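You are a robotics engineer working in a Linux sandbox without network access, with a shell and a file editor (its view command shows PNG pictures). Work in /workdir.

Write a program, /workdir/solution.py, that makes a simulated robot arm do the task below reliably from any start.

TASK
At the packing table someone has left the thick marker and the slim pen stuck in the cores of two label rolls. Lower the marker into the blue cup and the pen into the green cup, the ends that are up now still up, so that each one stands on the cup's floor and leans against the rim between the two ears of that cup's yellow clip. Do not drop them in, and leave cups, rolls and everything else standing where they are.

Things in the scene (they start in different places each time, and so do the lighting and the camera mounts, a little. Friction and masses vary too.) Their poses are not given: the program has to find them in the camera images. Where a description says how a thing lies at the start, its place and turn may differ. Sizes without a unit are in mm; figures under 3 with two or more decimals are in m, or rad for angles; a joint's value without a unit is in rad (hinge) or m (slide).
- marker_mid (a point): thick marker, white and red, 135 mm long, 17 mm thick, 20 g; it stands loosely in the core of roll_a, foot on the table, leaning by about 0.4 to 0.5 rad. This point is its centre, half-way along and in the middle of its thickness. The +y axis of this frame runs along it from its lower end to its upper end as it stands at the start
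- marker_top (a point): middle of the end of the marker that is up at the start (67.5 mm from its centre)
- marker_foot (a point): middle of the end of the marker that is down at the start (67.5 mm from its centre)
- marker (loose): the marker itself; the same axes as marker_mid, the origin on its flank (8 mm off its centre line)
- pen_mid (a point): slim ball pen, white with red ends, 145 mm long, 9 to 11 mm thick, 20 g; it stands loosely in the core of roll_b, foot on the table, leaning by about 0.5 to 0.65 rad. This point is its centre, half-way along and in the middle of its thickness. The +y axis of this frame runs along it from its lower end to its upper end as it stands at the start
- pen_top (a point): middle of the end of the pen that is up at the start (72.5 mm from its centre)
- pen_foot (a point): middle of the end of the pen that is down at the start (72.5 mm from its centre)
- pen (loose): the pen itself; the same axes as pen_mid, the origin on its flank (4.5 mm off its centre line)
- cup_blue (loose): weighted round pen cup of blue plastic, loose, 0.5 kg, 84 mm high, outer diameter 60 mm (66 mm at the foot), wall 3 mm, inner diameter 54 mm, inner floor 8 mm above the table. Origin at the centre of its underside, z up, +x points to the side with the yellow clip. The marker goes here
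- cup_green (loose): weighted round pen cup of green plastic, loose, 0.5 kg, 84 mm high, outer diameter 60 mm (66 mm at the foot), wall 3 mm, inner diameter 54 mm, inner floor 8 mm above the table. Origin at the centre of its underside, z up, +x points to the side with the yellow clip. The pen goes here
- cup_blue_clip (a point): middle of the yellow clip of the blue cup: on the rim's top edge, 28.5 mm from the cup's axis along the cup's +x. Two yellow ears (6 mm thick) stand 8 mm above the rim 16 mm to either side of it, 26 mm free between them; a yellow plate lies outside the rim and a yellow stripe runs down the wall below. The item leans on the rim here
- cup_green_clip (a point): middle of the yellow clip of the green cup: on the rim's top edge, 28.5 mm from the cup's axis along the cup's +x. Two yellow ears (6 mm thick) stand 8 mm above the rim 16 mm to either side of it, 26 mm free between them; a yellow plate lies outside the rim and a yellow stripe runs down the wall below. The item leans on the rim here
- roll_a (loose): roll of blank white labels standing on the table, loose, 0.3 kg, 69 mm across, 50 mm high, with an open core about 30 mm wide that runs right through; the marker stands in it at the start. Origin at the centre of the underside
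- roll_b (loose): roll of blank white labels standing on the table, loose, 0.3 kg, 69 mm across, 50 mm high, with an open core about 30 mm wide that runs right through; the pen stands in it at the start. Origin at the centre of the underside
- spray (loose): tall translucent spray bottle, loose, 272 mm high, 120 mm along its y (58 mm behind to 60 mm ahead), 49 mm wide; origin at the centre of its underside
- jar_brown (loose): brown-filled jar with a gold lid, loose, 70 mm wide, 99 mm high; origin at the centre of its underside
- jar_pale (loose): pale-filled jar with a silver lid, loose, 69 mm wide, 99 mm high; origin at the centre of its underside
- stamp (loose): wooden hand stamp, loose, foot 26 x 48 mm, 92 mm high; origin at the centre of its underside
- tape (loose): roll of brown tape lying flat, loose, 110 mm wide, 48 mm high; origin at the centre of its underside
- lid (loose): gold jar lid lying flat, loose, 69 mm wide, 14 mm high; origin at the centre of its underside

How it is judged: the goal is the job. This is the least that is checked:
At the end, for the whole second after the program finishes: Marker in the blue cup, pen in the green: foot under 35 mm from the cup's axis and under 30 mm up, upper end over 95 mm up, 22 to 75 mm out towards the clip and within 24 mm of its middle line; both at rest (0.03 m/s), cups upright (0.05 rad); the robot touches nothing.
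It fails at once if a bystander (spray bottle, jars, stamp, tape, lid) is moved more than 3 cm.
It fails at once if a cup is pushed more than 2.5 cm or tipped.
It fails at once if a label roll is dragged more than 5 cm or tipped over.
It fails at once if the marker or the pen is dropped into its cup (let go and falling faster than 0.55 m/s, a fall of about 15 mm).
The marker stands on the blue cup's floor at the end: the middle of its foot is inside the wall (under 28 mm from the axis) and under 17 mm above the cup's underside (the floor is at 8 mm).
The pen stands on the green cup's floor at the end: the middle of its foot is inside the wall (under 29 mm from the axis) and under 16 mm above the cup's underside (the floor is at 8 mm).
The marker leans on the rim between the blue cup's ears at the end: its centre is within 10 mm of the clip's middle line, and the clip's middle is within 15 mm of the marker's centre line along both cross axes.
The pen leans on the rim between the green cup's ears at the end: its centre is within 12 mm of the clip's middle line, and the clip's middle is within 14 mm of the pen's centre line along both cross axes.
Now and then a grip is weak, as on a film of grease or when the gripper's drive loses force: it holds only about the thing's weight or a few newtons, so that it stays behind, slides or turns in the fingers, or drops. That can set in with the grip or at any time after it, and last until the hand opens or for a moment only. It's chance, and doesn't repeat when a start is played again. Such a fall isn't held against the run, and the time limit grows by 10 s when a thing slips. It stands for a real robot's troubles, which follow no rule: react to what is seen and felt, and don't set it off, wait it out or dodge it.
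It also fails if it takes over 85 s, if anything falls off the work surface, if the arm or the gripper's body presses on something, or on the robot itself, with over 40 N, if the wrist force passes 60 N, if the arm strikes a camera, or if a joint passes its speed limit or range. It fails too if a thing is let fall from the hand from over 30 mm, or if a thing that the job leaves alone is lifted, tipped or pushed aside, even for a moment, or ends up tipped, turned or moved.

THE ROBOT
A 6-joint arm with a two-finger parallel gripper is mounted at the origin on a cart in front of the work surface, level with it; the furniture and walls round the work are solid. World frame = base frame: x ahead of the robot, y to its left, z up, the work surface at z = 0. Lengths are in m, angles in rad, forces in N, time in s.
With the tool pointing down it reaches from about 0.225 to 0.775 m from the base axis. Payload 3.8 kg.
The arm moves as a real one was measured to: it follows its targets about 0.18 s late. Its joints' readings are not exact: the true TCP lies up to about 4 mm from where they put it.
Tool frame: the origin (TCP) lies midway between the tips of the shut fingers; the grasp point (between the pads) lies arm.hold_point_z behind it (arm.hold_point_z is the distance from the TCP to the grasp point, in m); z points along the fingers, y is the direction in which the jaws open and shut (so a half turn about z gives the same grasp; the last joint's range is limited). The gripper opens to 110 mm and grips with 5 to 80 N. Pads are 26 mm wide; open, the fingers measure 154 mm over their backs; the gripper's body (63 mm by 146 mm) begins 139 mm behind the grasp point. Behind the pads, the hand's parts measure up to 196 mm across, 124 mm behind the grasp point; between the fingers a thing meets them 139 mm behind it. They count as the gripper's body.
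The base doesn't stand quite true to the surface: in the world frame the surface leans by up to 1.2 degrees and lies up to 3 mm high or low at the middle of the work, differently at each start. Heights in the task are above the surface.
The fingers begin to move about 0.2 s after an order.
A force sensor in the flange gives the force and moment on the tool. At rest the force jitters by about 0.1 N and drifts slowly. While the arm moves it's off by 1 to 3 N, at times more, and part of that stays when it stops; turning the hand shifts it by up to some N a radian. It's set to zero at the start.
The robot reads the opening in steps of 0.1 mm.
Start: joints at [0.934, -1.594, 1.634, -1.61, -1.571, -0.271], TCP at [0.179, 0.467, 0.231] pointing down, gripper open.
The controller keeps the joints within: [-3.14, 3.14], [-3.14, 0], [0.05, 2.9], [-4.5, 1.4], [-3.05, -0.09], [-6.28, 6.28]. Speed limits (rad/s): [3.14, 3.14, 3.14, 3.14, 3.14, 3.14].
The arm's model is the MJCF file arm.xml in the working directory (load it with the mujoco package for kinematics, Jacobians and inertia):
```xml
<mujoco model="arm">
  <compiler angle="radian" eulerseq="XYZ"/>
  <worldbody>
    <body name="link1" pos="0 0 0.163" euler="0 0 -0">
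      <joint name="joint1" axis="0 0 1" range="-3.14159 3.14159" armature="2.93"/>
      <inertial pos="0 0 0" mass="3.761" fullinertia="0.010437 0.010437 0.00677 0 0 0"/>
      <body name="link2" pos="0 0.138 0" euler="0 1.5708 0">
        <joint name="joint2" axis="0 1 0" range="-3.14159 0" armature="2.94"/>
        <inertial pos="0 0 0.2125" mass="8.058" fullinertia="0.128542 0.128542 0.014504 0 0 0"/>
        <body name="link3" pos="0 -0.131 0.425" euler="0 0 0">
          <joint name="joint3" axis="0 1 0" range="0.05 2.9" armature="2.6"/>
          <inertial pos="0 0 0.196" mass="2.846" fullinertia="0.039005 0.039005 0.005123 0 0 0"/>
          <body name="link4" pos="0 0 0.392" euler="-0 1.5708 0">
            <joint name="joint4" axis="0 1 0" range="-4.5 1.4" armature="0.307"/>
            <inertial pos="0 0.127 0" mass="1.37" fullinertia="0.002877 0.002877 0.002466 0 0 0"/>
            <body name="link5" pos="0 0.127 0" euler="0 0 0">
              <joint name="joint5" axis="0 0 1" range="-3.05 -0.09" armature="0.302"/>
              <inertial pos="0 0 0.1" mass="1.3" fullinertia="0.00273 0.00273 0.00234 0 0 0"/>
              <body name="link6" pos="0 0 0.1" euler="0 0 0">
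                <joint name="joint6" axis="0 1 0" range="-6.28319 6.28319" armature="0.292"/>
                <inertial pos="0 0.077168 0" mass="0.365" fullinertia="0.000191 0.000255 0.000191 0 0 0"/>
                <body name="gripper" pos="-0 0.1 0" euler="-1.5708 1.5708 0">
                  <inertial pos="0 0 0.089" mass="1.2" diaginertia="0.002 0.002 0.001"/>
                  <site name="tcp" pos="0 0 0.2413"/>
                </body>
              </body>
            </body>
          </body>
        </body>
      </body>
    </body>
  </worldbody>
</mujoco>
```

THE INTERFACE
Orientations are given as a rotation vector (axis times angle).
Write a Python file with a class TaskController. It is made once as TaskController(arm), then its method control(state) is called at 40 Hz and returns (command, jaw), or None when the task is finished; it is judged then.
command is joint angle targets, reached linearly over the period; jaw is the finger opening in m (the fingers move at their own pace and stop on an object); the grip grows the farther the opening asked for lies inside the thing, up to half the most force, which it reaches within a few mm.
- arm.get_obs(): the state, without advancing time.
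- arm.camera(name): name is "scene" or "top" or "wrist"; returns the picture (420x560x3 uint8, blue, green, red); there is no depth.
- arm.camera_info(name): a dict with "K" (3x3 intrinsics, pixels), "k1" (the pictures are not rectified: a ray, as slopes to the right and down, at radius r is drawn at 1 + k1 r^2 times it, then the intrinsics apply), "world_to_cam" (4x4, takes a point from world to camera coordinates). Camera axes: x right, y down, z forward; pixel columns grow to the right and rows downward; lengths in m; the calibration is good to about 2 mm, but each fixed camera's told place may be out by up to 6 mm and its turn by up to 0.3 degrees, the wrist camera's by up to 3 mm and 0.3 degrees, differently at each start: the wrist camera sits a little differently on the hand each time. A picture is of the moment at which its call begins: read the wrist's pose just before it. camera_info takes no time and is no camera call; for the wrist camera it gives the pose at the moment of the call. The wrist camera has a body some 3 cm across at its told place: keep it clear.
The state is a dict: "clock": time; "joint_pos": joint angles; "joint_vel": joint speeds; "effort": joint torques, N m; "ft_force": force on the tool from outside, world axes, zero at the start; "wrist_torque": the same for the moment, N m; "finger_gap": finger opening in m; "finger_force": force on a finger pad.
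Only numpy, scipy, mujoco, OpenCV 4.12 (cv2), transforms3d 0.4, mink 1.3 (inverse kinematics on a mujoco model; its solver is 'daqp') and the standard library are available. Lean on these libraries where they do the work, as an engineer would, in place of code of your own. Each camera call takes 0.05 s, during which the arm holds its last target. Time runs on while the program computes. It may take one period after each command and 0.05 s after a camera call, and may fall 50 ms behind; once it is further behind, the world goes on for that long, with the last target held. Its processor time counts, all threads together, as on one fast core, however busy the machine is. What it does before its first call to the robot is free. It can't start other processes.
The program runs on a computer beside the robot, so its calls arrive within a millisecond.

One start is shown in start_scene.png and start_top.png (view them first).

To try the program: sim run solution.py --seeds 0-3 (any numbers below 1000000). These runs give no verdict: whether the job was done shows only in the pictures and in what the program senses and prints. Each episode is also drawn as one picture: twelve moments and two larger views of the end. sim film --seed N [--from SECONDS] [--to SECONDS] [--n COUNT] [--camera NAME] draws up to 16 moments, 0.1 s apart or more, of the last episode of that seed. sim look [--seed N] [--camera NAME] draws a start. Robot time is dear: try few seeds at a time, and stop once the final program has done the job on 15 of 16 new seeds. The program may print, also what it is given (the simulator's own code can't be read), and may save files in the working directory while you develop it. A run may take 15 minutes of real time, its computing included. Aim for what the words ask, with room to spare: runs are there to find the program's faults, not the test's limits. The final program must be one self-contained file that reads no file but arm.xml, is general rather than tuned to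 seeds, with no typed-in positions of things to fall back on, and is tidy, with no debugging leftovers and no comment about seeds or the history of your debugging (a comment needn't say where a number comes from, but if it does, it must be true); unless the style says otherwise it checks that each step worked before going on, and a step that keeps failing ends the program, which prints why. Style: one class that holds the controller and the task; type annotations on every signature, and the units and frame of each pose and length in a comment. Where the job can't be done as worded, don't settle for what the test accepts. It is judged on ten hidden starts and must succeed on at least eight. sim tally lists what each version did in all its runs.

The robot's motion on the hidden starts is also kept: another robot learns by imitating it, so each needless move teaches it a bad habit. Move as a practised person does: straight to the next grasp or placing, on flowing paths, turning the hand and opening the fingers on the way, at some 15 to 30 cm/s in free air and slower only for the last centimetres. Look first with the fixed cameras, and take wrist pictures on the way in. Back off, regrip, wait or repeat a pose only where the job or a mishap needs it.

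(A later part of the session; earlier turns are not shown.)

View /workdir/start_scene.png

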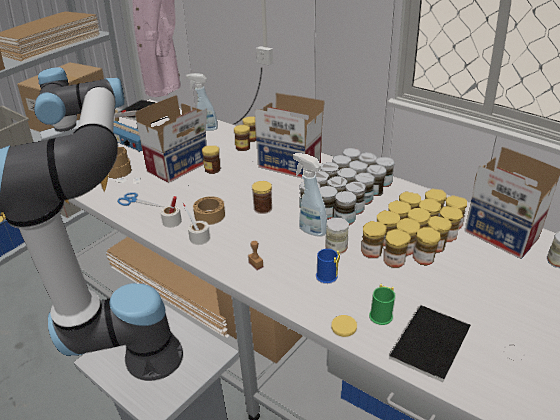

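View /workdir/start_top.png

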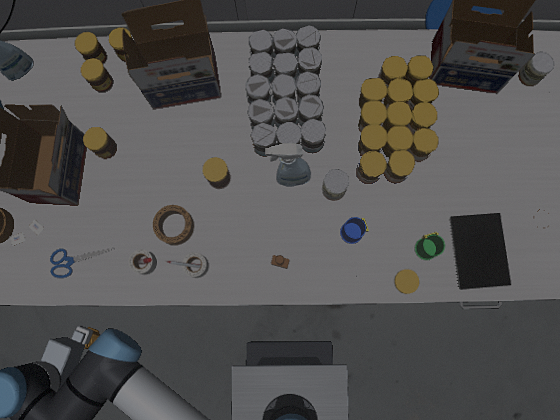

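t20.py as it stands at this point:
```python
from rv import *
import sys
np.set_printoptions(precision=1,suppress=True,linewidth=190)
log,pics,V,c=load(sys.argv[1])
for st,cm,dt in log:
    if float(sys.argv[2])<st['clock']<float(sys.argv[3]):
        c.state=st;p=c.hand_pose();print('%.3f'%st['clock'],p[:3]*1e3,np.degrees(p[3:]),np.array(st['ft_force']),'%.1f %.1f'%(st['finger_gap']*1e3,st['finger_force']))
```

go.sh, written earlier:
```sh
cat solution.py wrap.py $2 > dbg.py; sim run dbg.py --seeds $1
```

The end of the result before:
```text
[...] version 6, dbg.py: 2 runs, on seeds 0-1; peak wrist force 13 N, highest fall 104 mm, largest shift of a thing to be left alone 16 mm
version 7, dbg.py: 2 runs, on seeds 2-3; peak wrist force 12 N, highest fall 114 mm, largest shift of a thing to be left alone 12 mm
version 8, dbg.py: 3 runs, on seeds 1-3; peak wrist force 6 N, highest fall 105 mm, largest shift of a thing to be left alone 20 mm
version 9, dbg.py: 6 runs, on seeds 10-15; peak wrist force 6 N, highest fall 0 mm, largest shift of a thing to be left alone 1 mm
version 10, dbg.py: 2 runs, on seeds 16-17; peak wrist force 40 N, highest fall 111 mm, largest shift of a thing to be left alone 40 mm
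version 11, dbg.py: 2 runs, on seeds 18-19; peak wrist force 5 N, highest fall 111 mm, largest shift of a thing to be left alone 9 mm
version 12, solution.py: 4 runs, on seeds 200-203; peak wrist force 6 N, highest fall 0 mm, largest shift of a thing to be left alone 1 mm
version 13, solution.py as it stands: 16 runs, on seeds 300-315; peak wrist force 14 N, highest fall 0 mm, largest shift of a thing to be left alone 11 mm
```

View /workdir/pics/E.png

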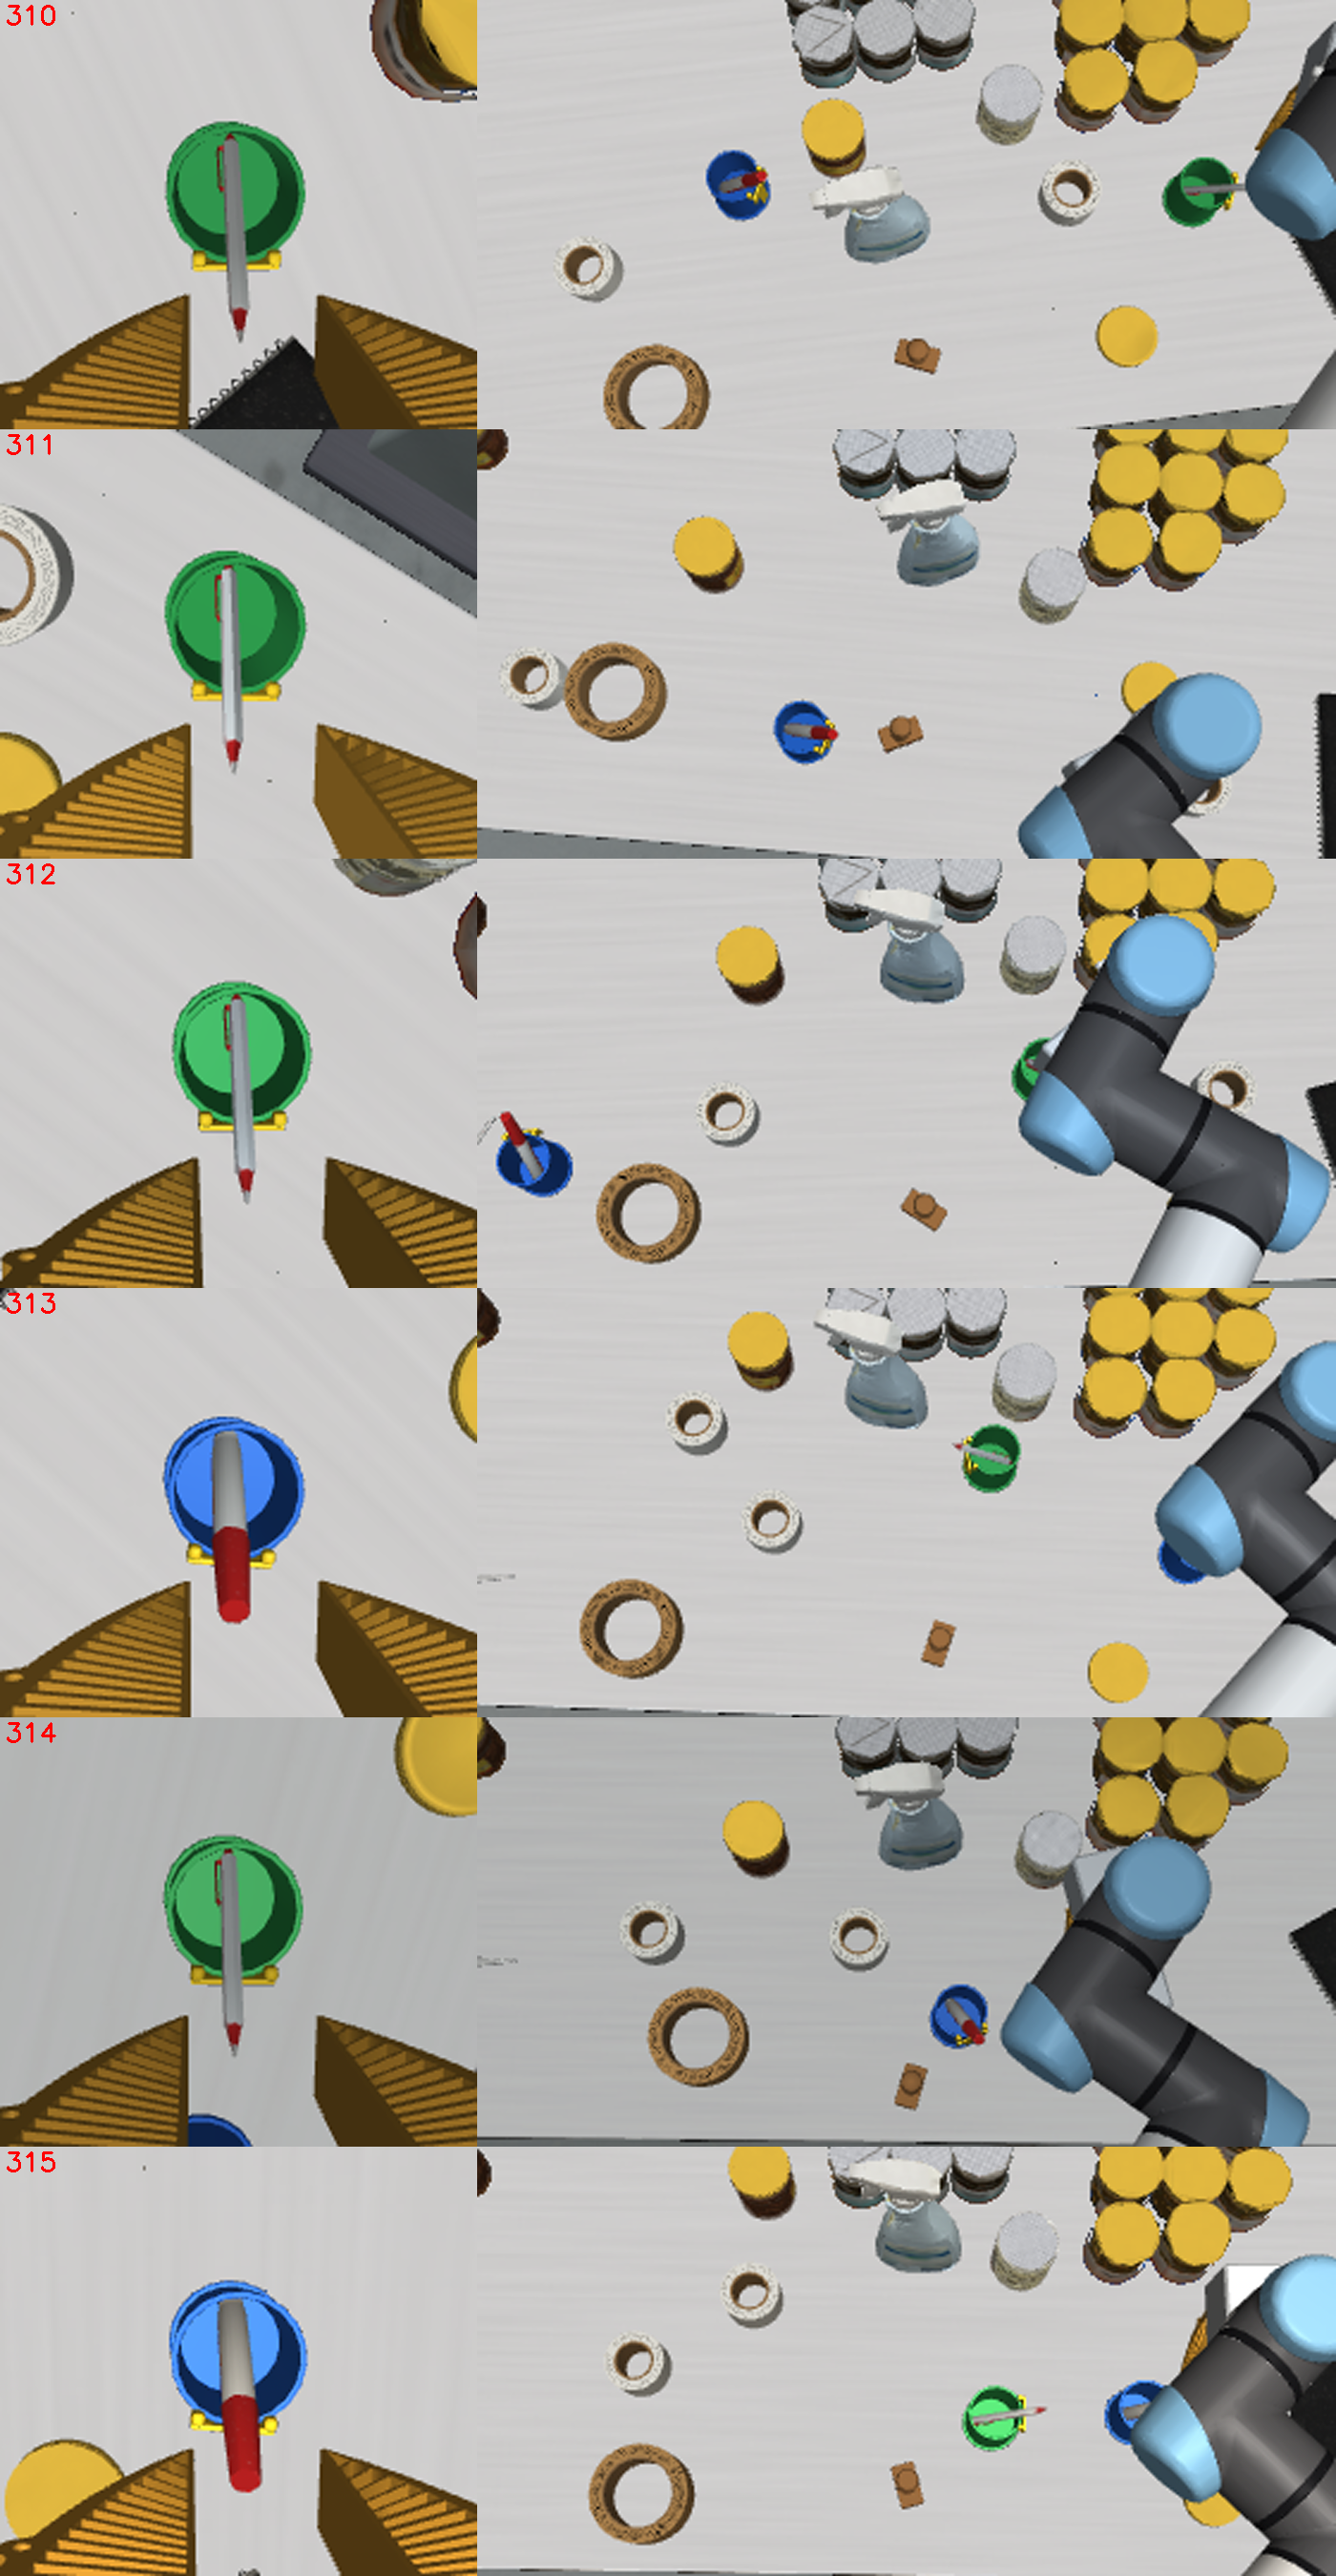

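```bash
cd /workdir && sim film --seed 310 --from 5.6 --to 8.6 --n 16 --camera wrist; sim film --seed 310 --from 5.6 --to 8.6 --n 12 --camera scene
```

```text
picture: /workdir/pics/part_2_310.png
picture: /workdir/pics/part_3_310.png
```

View /workdir/pics/part_2_310.png

View /workdir/pics/part_3_310.png

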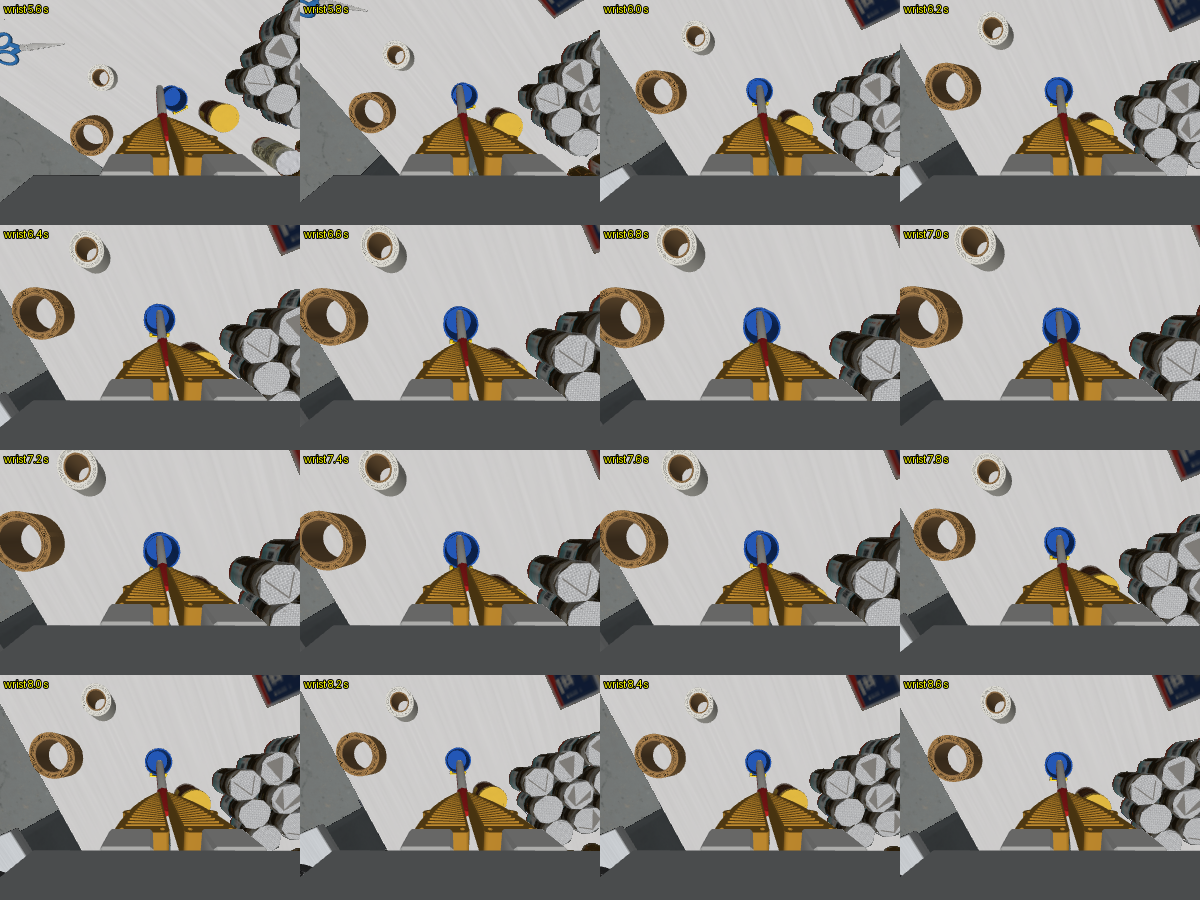

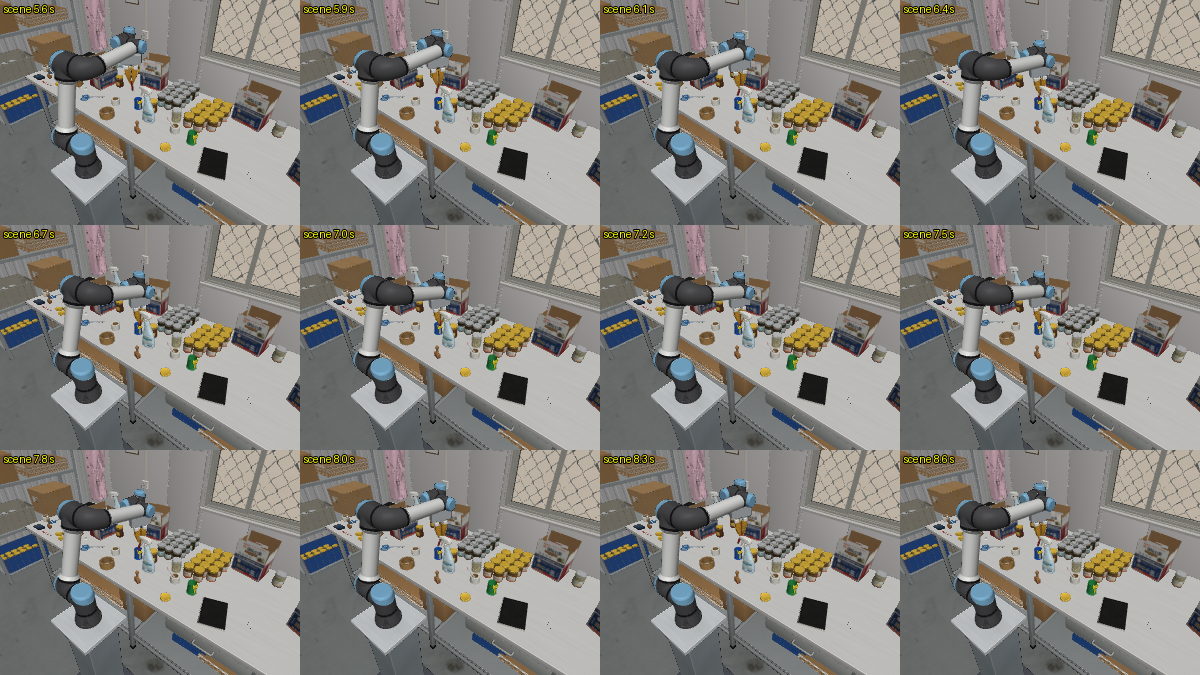

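```bash
cd /workdir && sim look --seed 310 --camera top; sim film --seed 310 --from 6.5 --to 7.7 --n 6 --camera top; sim film --seed 310 --from 6.6 --to 7.4 --n 4 --camera scene; ls -t pics | head -4; python -c "
import cv2,glob,os
for f in sorted(glob.glob('pics/*'),key=os.path.getmtime)[-3:]: print(f,cv2.imread(f).shape)"
```

```text
picture: /workdir/pics/look_43.png
picture: /workdir/pics/part_4_310.png
picture: /workdir/pics/part_5_310.png
part_5_310.png
part_4_310.png
look_43.png
part_3_310.png
pics/look_43.png (420, 560, 3)
pics/part_4_310.png (600, 1200, 3)
pics/part_5_310.png (900, 1200, 3)
```

```bash
cd /workdir && python -c "
import cv2,numpy as np
a=cv2.imread('pics/look_43.png');b=cv2.resize(cv2.imread('pics/film_57_310.png')[675:,600:],(560,420),interpolation=cv2.INTER_AREA)
z=lambda i:cv2.resize(i[130:300,150:370],None,fx=3,fy=3,interpolation=cv2.INTER_CUBIC)
s=cv2.imread('pics/part_5_310.png')
r=np.hstack([z(a),z(b),z(np.clip(cv2.absdiff(a,b)*2.,0,255).astype(np.uint8))])
q=np.hstack([cv2.resize(s[y+70:y+270,x+220:x+385],None,fx=3,fy=3,interpolation=cv2.INTER_CUBIC) for y in(0,450) for x in (0,600)])
cv2.imwrite('pics/A.png',np.vstack([r,q]))"
```

View /workdir/pics/A.png

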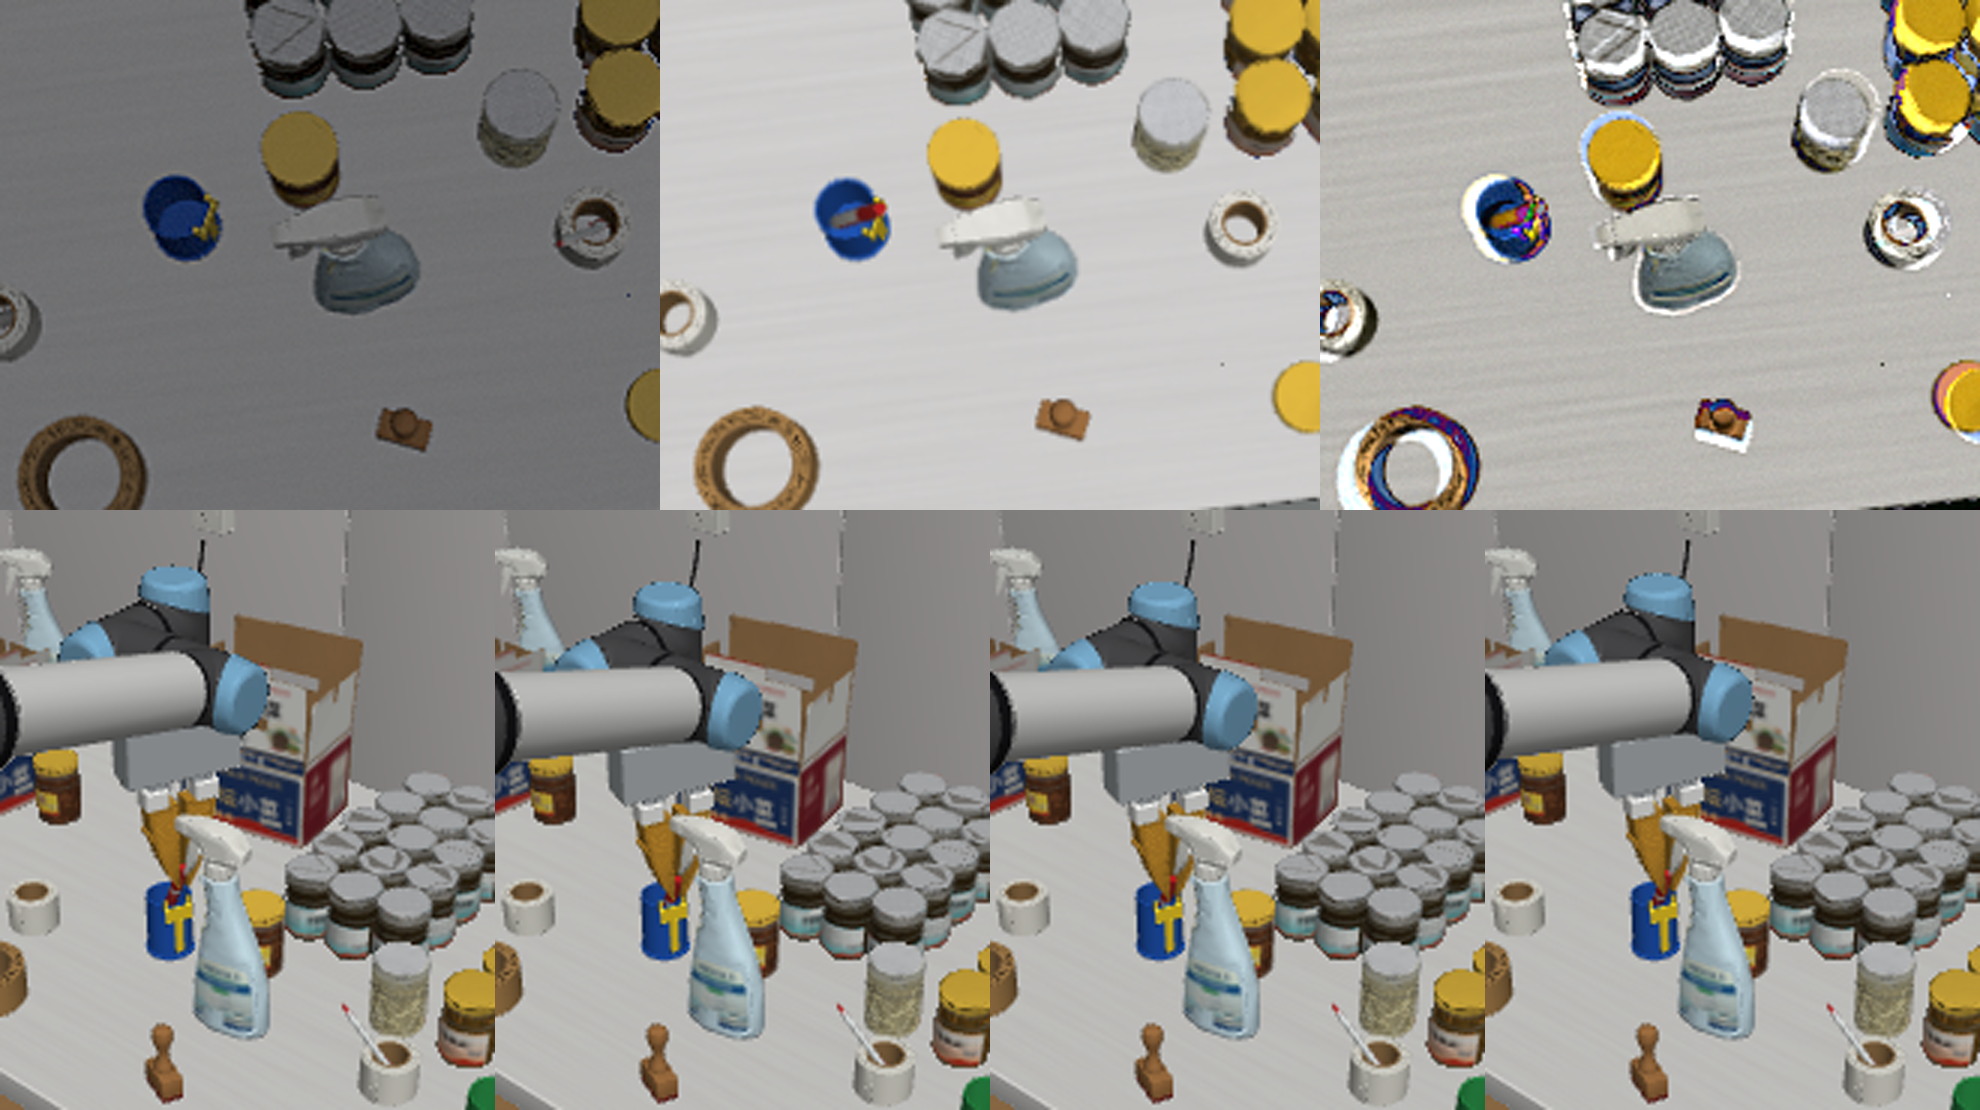

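```bash
cd /workdir && for s in $(seq 300 315); do sim film --seed $s --from 0 --to 99 --n 2 --camera top; done > films.txt; cat > df.py <<'EOF'
import cv2,numpy as np
A=[]
for l in open('films.txt'):
    f=l.split()[-1];im=cv2.imread(f);h,w=im.shape[:2];a,b=im[:,:w//2],im[:,w//2:]
    d=np.clip(cv2.absdiff(a,b)*3.,0,255).astype(np.uint8);d=cv2.addWeighted(d,.8,a,.25,0)[140:330,120:480]
    d=cv2.resize(d,None,fx=1.4,fy=1.4);cv2.putText(d,f[-7:-4],(5,20),0,.7,(0,0,255),2);A.append(d)
print(im.shape)
cv2.imwrite('pics/A.png',np.vstack([np.hstack(A[i:i+4]) for i in range(0,16,4)]))
EOF
python df.py
```

View /workdir/pics/A.png

```text
(450, 1200, 3)
```

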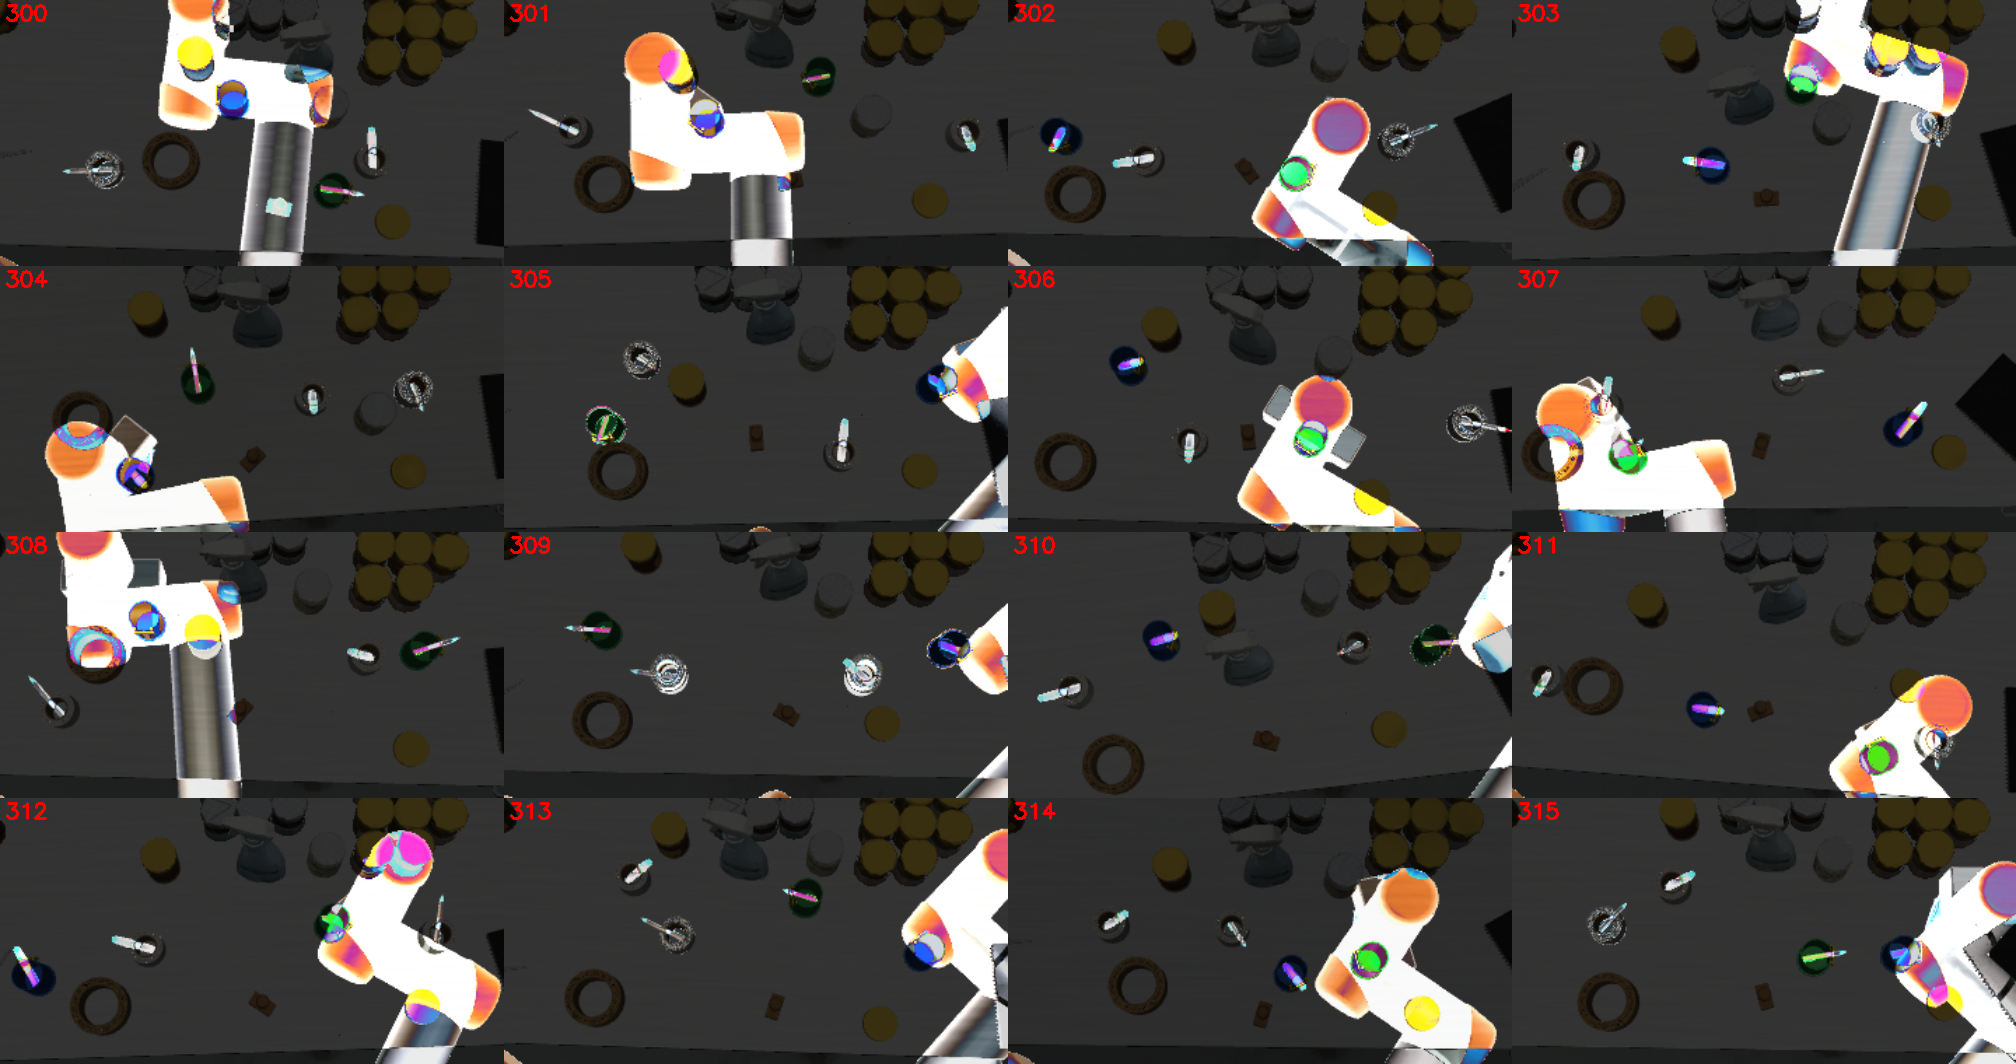

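```bash
cd /workdir && sh go.sh 309 2>&1 | tail; f=$(ls -t d/run* | head -1); python rv.py $f; python t20.py $f 2.5 5.5 | awk 'NR%3==0'
```

View /workdir/pics/A.png

```text
seed 309: ran (20.14 s, 0.24 s of it while the program computed)
  peaks (forces smoothed over 0.04 s; joint_speed as a share of its limit): {'wrist_N': 4.0, 'joint_speed': 0.64}
  printed:
    d/run_0.309_-0.019.pk
    10.9 s, marker: it slipped out of the hand
    Done: both items stand in their cups and lean in the clips.
seed 309 drawn, picture: /workdir/pics/film_58_309.png
1 run
1.94 pen tcp [439.4 288.3 191.3] [514.7 176.8   0.6 507.2 254.9 123.2 506.5 192.4  -0.8] 0.63
2.24 pen tcp [495.2 249.8 178.1] [516.3 178.    0.8 507.5 255.5 123.2 507.6 193.4  -0.7] 0.69
2.52 pen tcp [508.2 242.9 145.2] [515.8 177.5   1.  508.7 255.7 123.  507.8 193.4  -0.5] 0.74
2.79 pen tcp [509.3 240.8 104.7] [515.2 177.1   1.4 508.8 255.4 123.3 507.6 193.1  -0. ] 0.76
4.24 pen tcp [509.4 264.  169.4] held [-55.1   0.   91.2  13.2   0.  -36.7] 0 cup [597.  331.3  -1. ] 0.67 107.0
4.59 pen tcp [532.  310.2 220.2] held [-55.1   0.   91.2  13.2   0.  -36.7] 0 cup [595.7 331.2  -0.4] 0.79 111.0
4.89 pen tcp [567.3 365.8 219.8] held [-55.1   0.   91.2  13.2   0.  -36.7] 0 cup [594.6 330.3   0.1] 0.71 110.0
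5.14 pen tcp [577.8 375.6 192. ] held [-55.1   0.   91.2  13.2   0.  -36.7] 0 cup [593.5 329.8   1.6] 0.84 108.0
5.39 pen tcp [580.8 369.  148.5] held [-55.1   0.   91.2  13.2   0.  -36.7] 0 cup [593.4 329.7   2.4] 0.82 108.0
6.77 marker tcp [583.1 361.4 126.3] [ 515.8 -212.9    2.6  533.9 -157.1  124.2  520.  -200.     0. ] 0
8.87 marker tcp [540.8 -76.6 180. ] [ 517.3 -203.2   -2.   524.7 -150.   121.9  511.6 -191.8   -4.4] 0.62
9.17 marker tcp [ 533.5 -144.4  175.3] [ 517.7 -204.2   -3.4  525.2 -150.7  120.3  512.2 -192.5   -5.7] 0.61
9.42 marker tcp [ 527.4 -159.1  147.3] [ 517.3 -204.4   -3.7  525.  -150.8  119.9  511.9 -192.6   -6. ] 0.64
9.67 marker tcp [ 524.4 -159.   108. ] [ 516.7 -204.6   -3.6  524.7 -150.9  120.   511.5 -192.7   -5.8] 0.6
11.47 marker tcp [ 526.9 -136.2  200.3] [ 516.2 -208.6   -3.7  525.  -149.2  117.3  518.9 -194.4   -6.4] 0.91
11.89 marker tcp [ 526.6 -138.   199. ] [ 516.2 -209.1   -3.9  524.9 -149.3  116.8  518.9 -194.7   -6.7] 0.91
12.19 marker tcp [ 525.  -150.4  182.7] [ 516.3 -209.5   -3.9  524.9 -149.2  116.6  518.9 -194.7   -6.8] 0.92
12.49 marker tcp [ 524.1 -157.5  143.7] [ 516.  -209.9   -3.6  524.6 -149.3  116.7  518.7 -194.8   -6.6] 0.91
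12.77 marker tcp [ 523.6 -159.   102.5] [ 515.8 -210.1   -2.9  524.3 -149.3  117.3  518.4 -194.8   -6.1] 0.93
15.42 marker tcp [ 529.6 -281.3  223.9] held [-47.1  -0.   90.7   9.2  -0.  -32. ] 0 cup [ 569.  -361.7   -4.8] 0.88 222.0
15.77 marker tcp [ 530.8 -336.1  223.4] held [-47.1  -0.   90.7   9.2  -0.  -32. ] 0 cup [ 569.2 -363.    -5.3] 0.79 223.0
16.07 marker tcp [ 533.3 -379.3  216.6] held [-47.1  -0.   90.7   9.2  -0.  -32. ] 0 cup [ 569.8 -364.3   -5.4] 0.95 223.0
16.32 marker tcp [ 537.5 -389.6  188.3] held [-47.1  -0.   90.7   9.2  -0.  -32. ] 0 cup [ 569.9 -364.6   -5.1] 0.93 223.0
16.57 marker tcp [ 543.5 -387.8  144.5] held [-47.1  -0.   90.7   9.2  -0.  -32. ] 0 cup [ 570.  -364.3   -4.8] 0.93 224.0
18.27 marker tcp [ 549.5 -384.2  120.1] [ 583.8 -350.8    6.2  539.4 -390.2  127.5] 0.98
2.617 [508.8 242.3 128.9] [96.2 -4.5 -0.5] [ 8.6  4.5 -0. ] 40.0 0.0
2.692 [509.1 241.7 117.9] [96.3 -4.4 -0.5] [8.2 5.3 0.1] 40.0 0.0
2.767 [509.3 241.  107.7] [96.2 -4.5 -0.5] [7.8 4.1 0.4] 40.0 0.0
2.892 [509.6 240.1  95.3] [95.8 -4.6 -0.4] [ 8.9  4.2 -1.2] 40.0 0.0
2.967 [509.9 239.9  91.4] [95.5 -4.6 -0.4] [ 9.3  4.4 -0. ] 40.0 0.0
3.042 [510.  239.7  89.2] [95.3 -4.6 -0.4] [8.4 4.1 0.2] 40.0 0.0
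3.117 [510.  239.5  88.3] [95.  -4.7 -0.4] [ 8.3  4.3 -0. ] 40.0 0.0
3.192 [510.1 239.4  88. ] [94.9 -4.7 -0.4] [8.4 3.9 0.6] 40.0 0.0
3.267 [510.1 239.4  87.9] [94.8 -4.7 -0.4] [8.7 4.2 0.3] 30.8 0.0
3.342 [510.1 239.3  87.8] [94.7 -4.7 -0.4] [8.8 4.4 0.4] 11.2 0.0
3.417 [510.1 239.3  87.8] [94.7 -4.7 -0.4] [7.8 4.1 0.5] 6.4 9.3
3.492 [510.1 239.3  87.8] [94.7 -4.7 -0.4] [8.9 4.6 0.1] 5.6 21.1
3.567 [510.1 239.3  87.8] [94.7 -4.7 -0.4] [8.5 4.5 0.3] 5.6 23.0
3.642 [510.1 239.3  87.8] [94.6 -4.7 -0.4] [ 8.4  4.5 -0. ] 5.5 23.2
3.717 [510.  239.4  88.1] [94.6 -4.7 -0.4] [ 8.7  4.1 -0.8] 5.5 23.2
3.792 [509.9 239.9  89.8] [94.6 -4.7 -0.4] [ 8.9  3.2 -1.4] 5.5 23.2
3.867 [509.8 241.2  94.3] [94.6 -4.7 -0.3] [ 8.6  3.5 -2.1] 5.5 23.2
3.942 [509.6 243.7 102.7] [94.6 -4.7 -0.3] [ 8.1  3.9 -1.6] 5.5 23.2
4.017 [509.5 247.4 115.3] [94.6 -4.7 -0.3] [ 9.3  3.3 -2.7] 5.5 23.2
4.092 [509.4 252.3 131.6] [94.6 -4.7 -0.3] [ 9.2  3.3 -2.4] 5.5 23.2
4.167 [509.3 257.9 150.4] [94.6 -4.7 -0.4] [ 9.2  3.1 -0.8] 5.5 23.2
4.242 [509.4 264.  169.4] [94.7 -4.7 -0.4] [ 8.3  3.8 -0.6] 5.5 23.2
4.367 [512.3 276.1 196.8] [95.5 -4.5 -0.4] [8.3 3.5 0. ] 5.5 23.2
4.442 [516.7 285.1 208.2] [96.4 -4.2 -0.4] [8.2 3.5 0.3] 5.5 23.2
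4.517 [523.5 296.5 215.9] [97.7 -3.7 -0.4] [7.2 2.4 0.9] 5.5 23.2
4.592 [532.  310.2 220.2] [99.2 -3.2 -0.3] [ 8.2  3.3 -0.5] 5.5 23.2
4.717 [547.9 336.5 223.1] [101.5  -2.1  -0.2] [7.7 3.4 0. ] 5.5 23.2
4.792 [557. 351. 223.] [102.9  -1.5  -0.2] [8.8 5.3 0.5] 5.5 23.2
4.867 [565.  362.7 221. ] [104.6  -0.9  -0.1] [8.  5.3 0.8] 5.5 23.2
4.992 [573.6 373.8 211.7] [107.8  -0.3  -0. ] [7.8 5.3 0.2] 5.5 23.2
5.067 [576.3 375.8 203.3] [109.2  -0.1  -0. ] [7.4 4.3 1.2] 5.5 23.2
5.142 [577.8 375.6 192. ] [110.   -0.1  -0. ] [7.5 5.3 0.1] 5.5 23.2
5.267 [579.4 372.7 170.4] [110.2  -0.    0. ] [8.2 5.6 0.9] 5.5 23.2
5.342 [580.3 370.5 157.4] [110.1  -0.   -0. ] [ 8.2  5.2 -0.4] 5.5 23.2
5.467 [581.6 366.7 135.9] [109.4  -0.    0. ] [ 8.5  4.7 -1.2] 5.5 23.2
```

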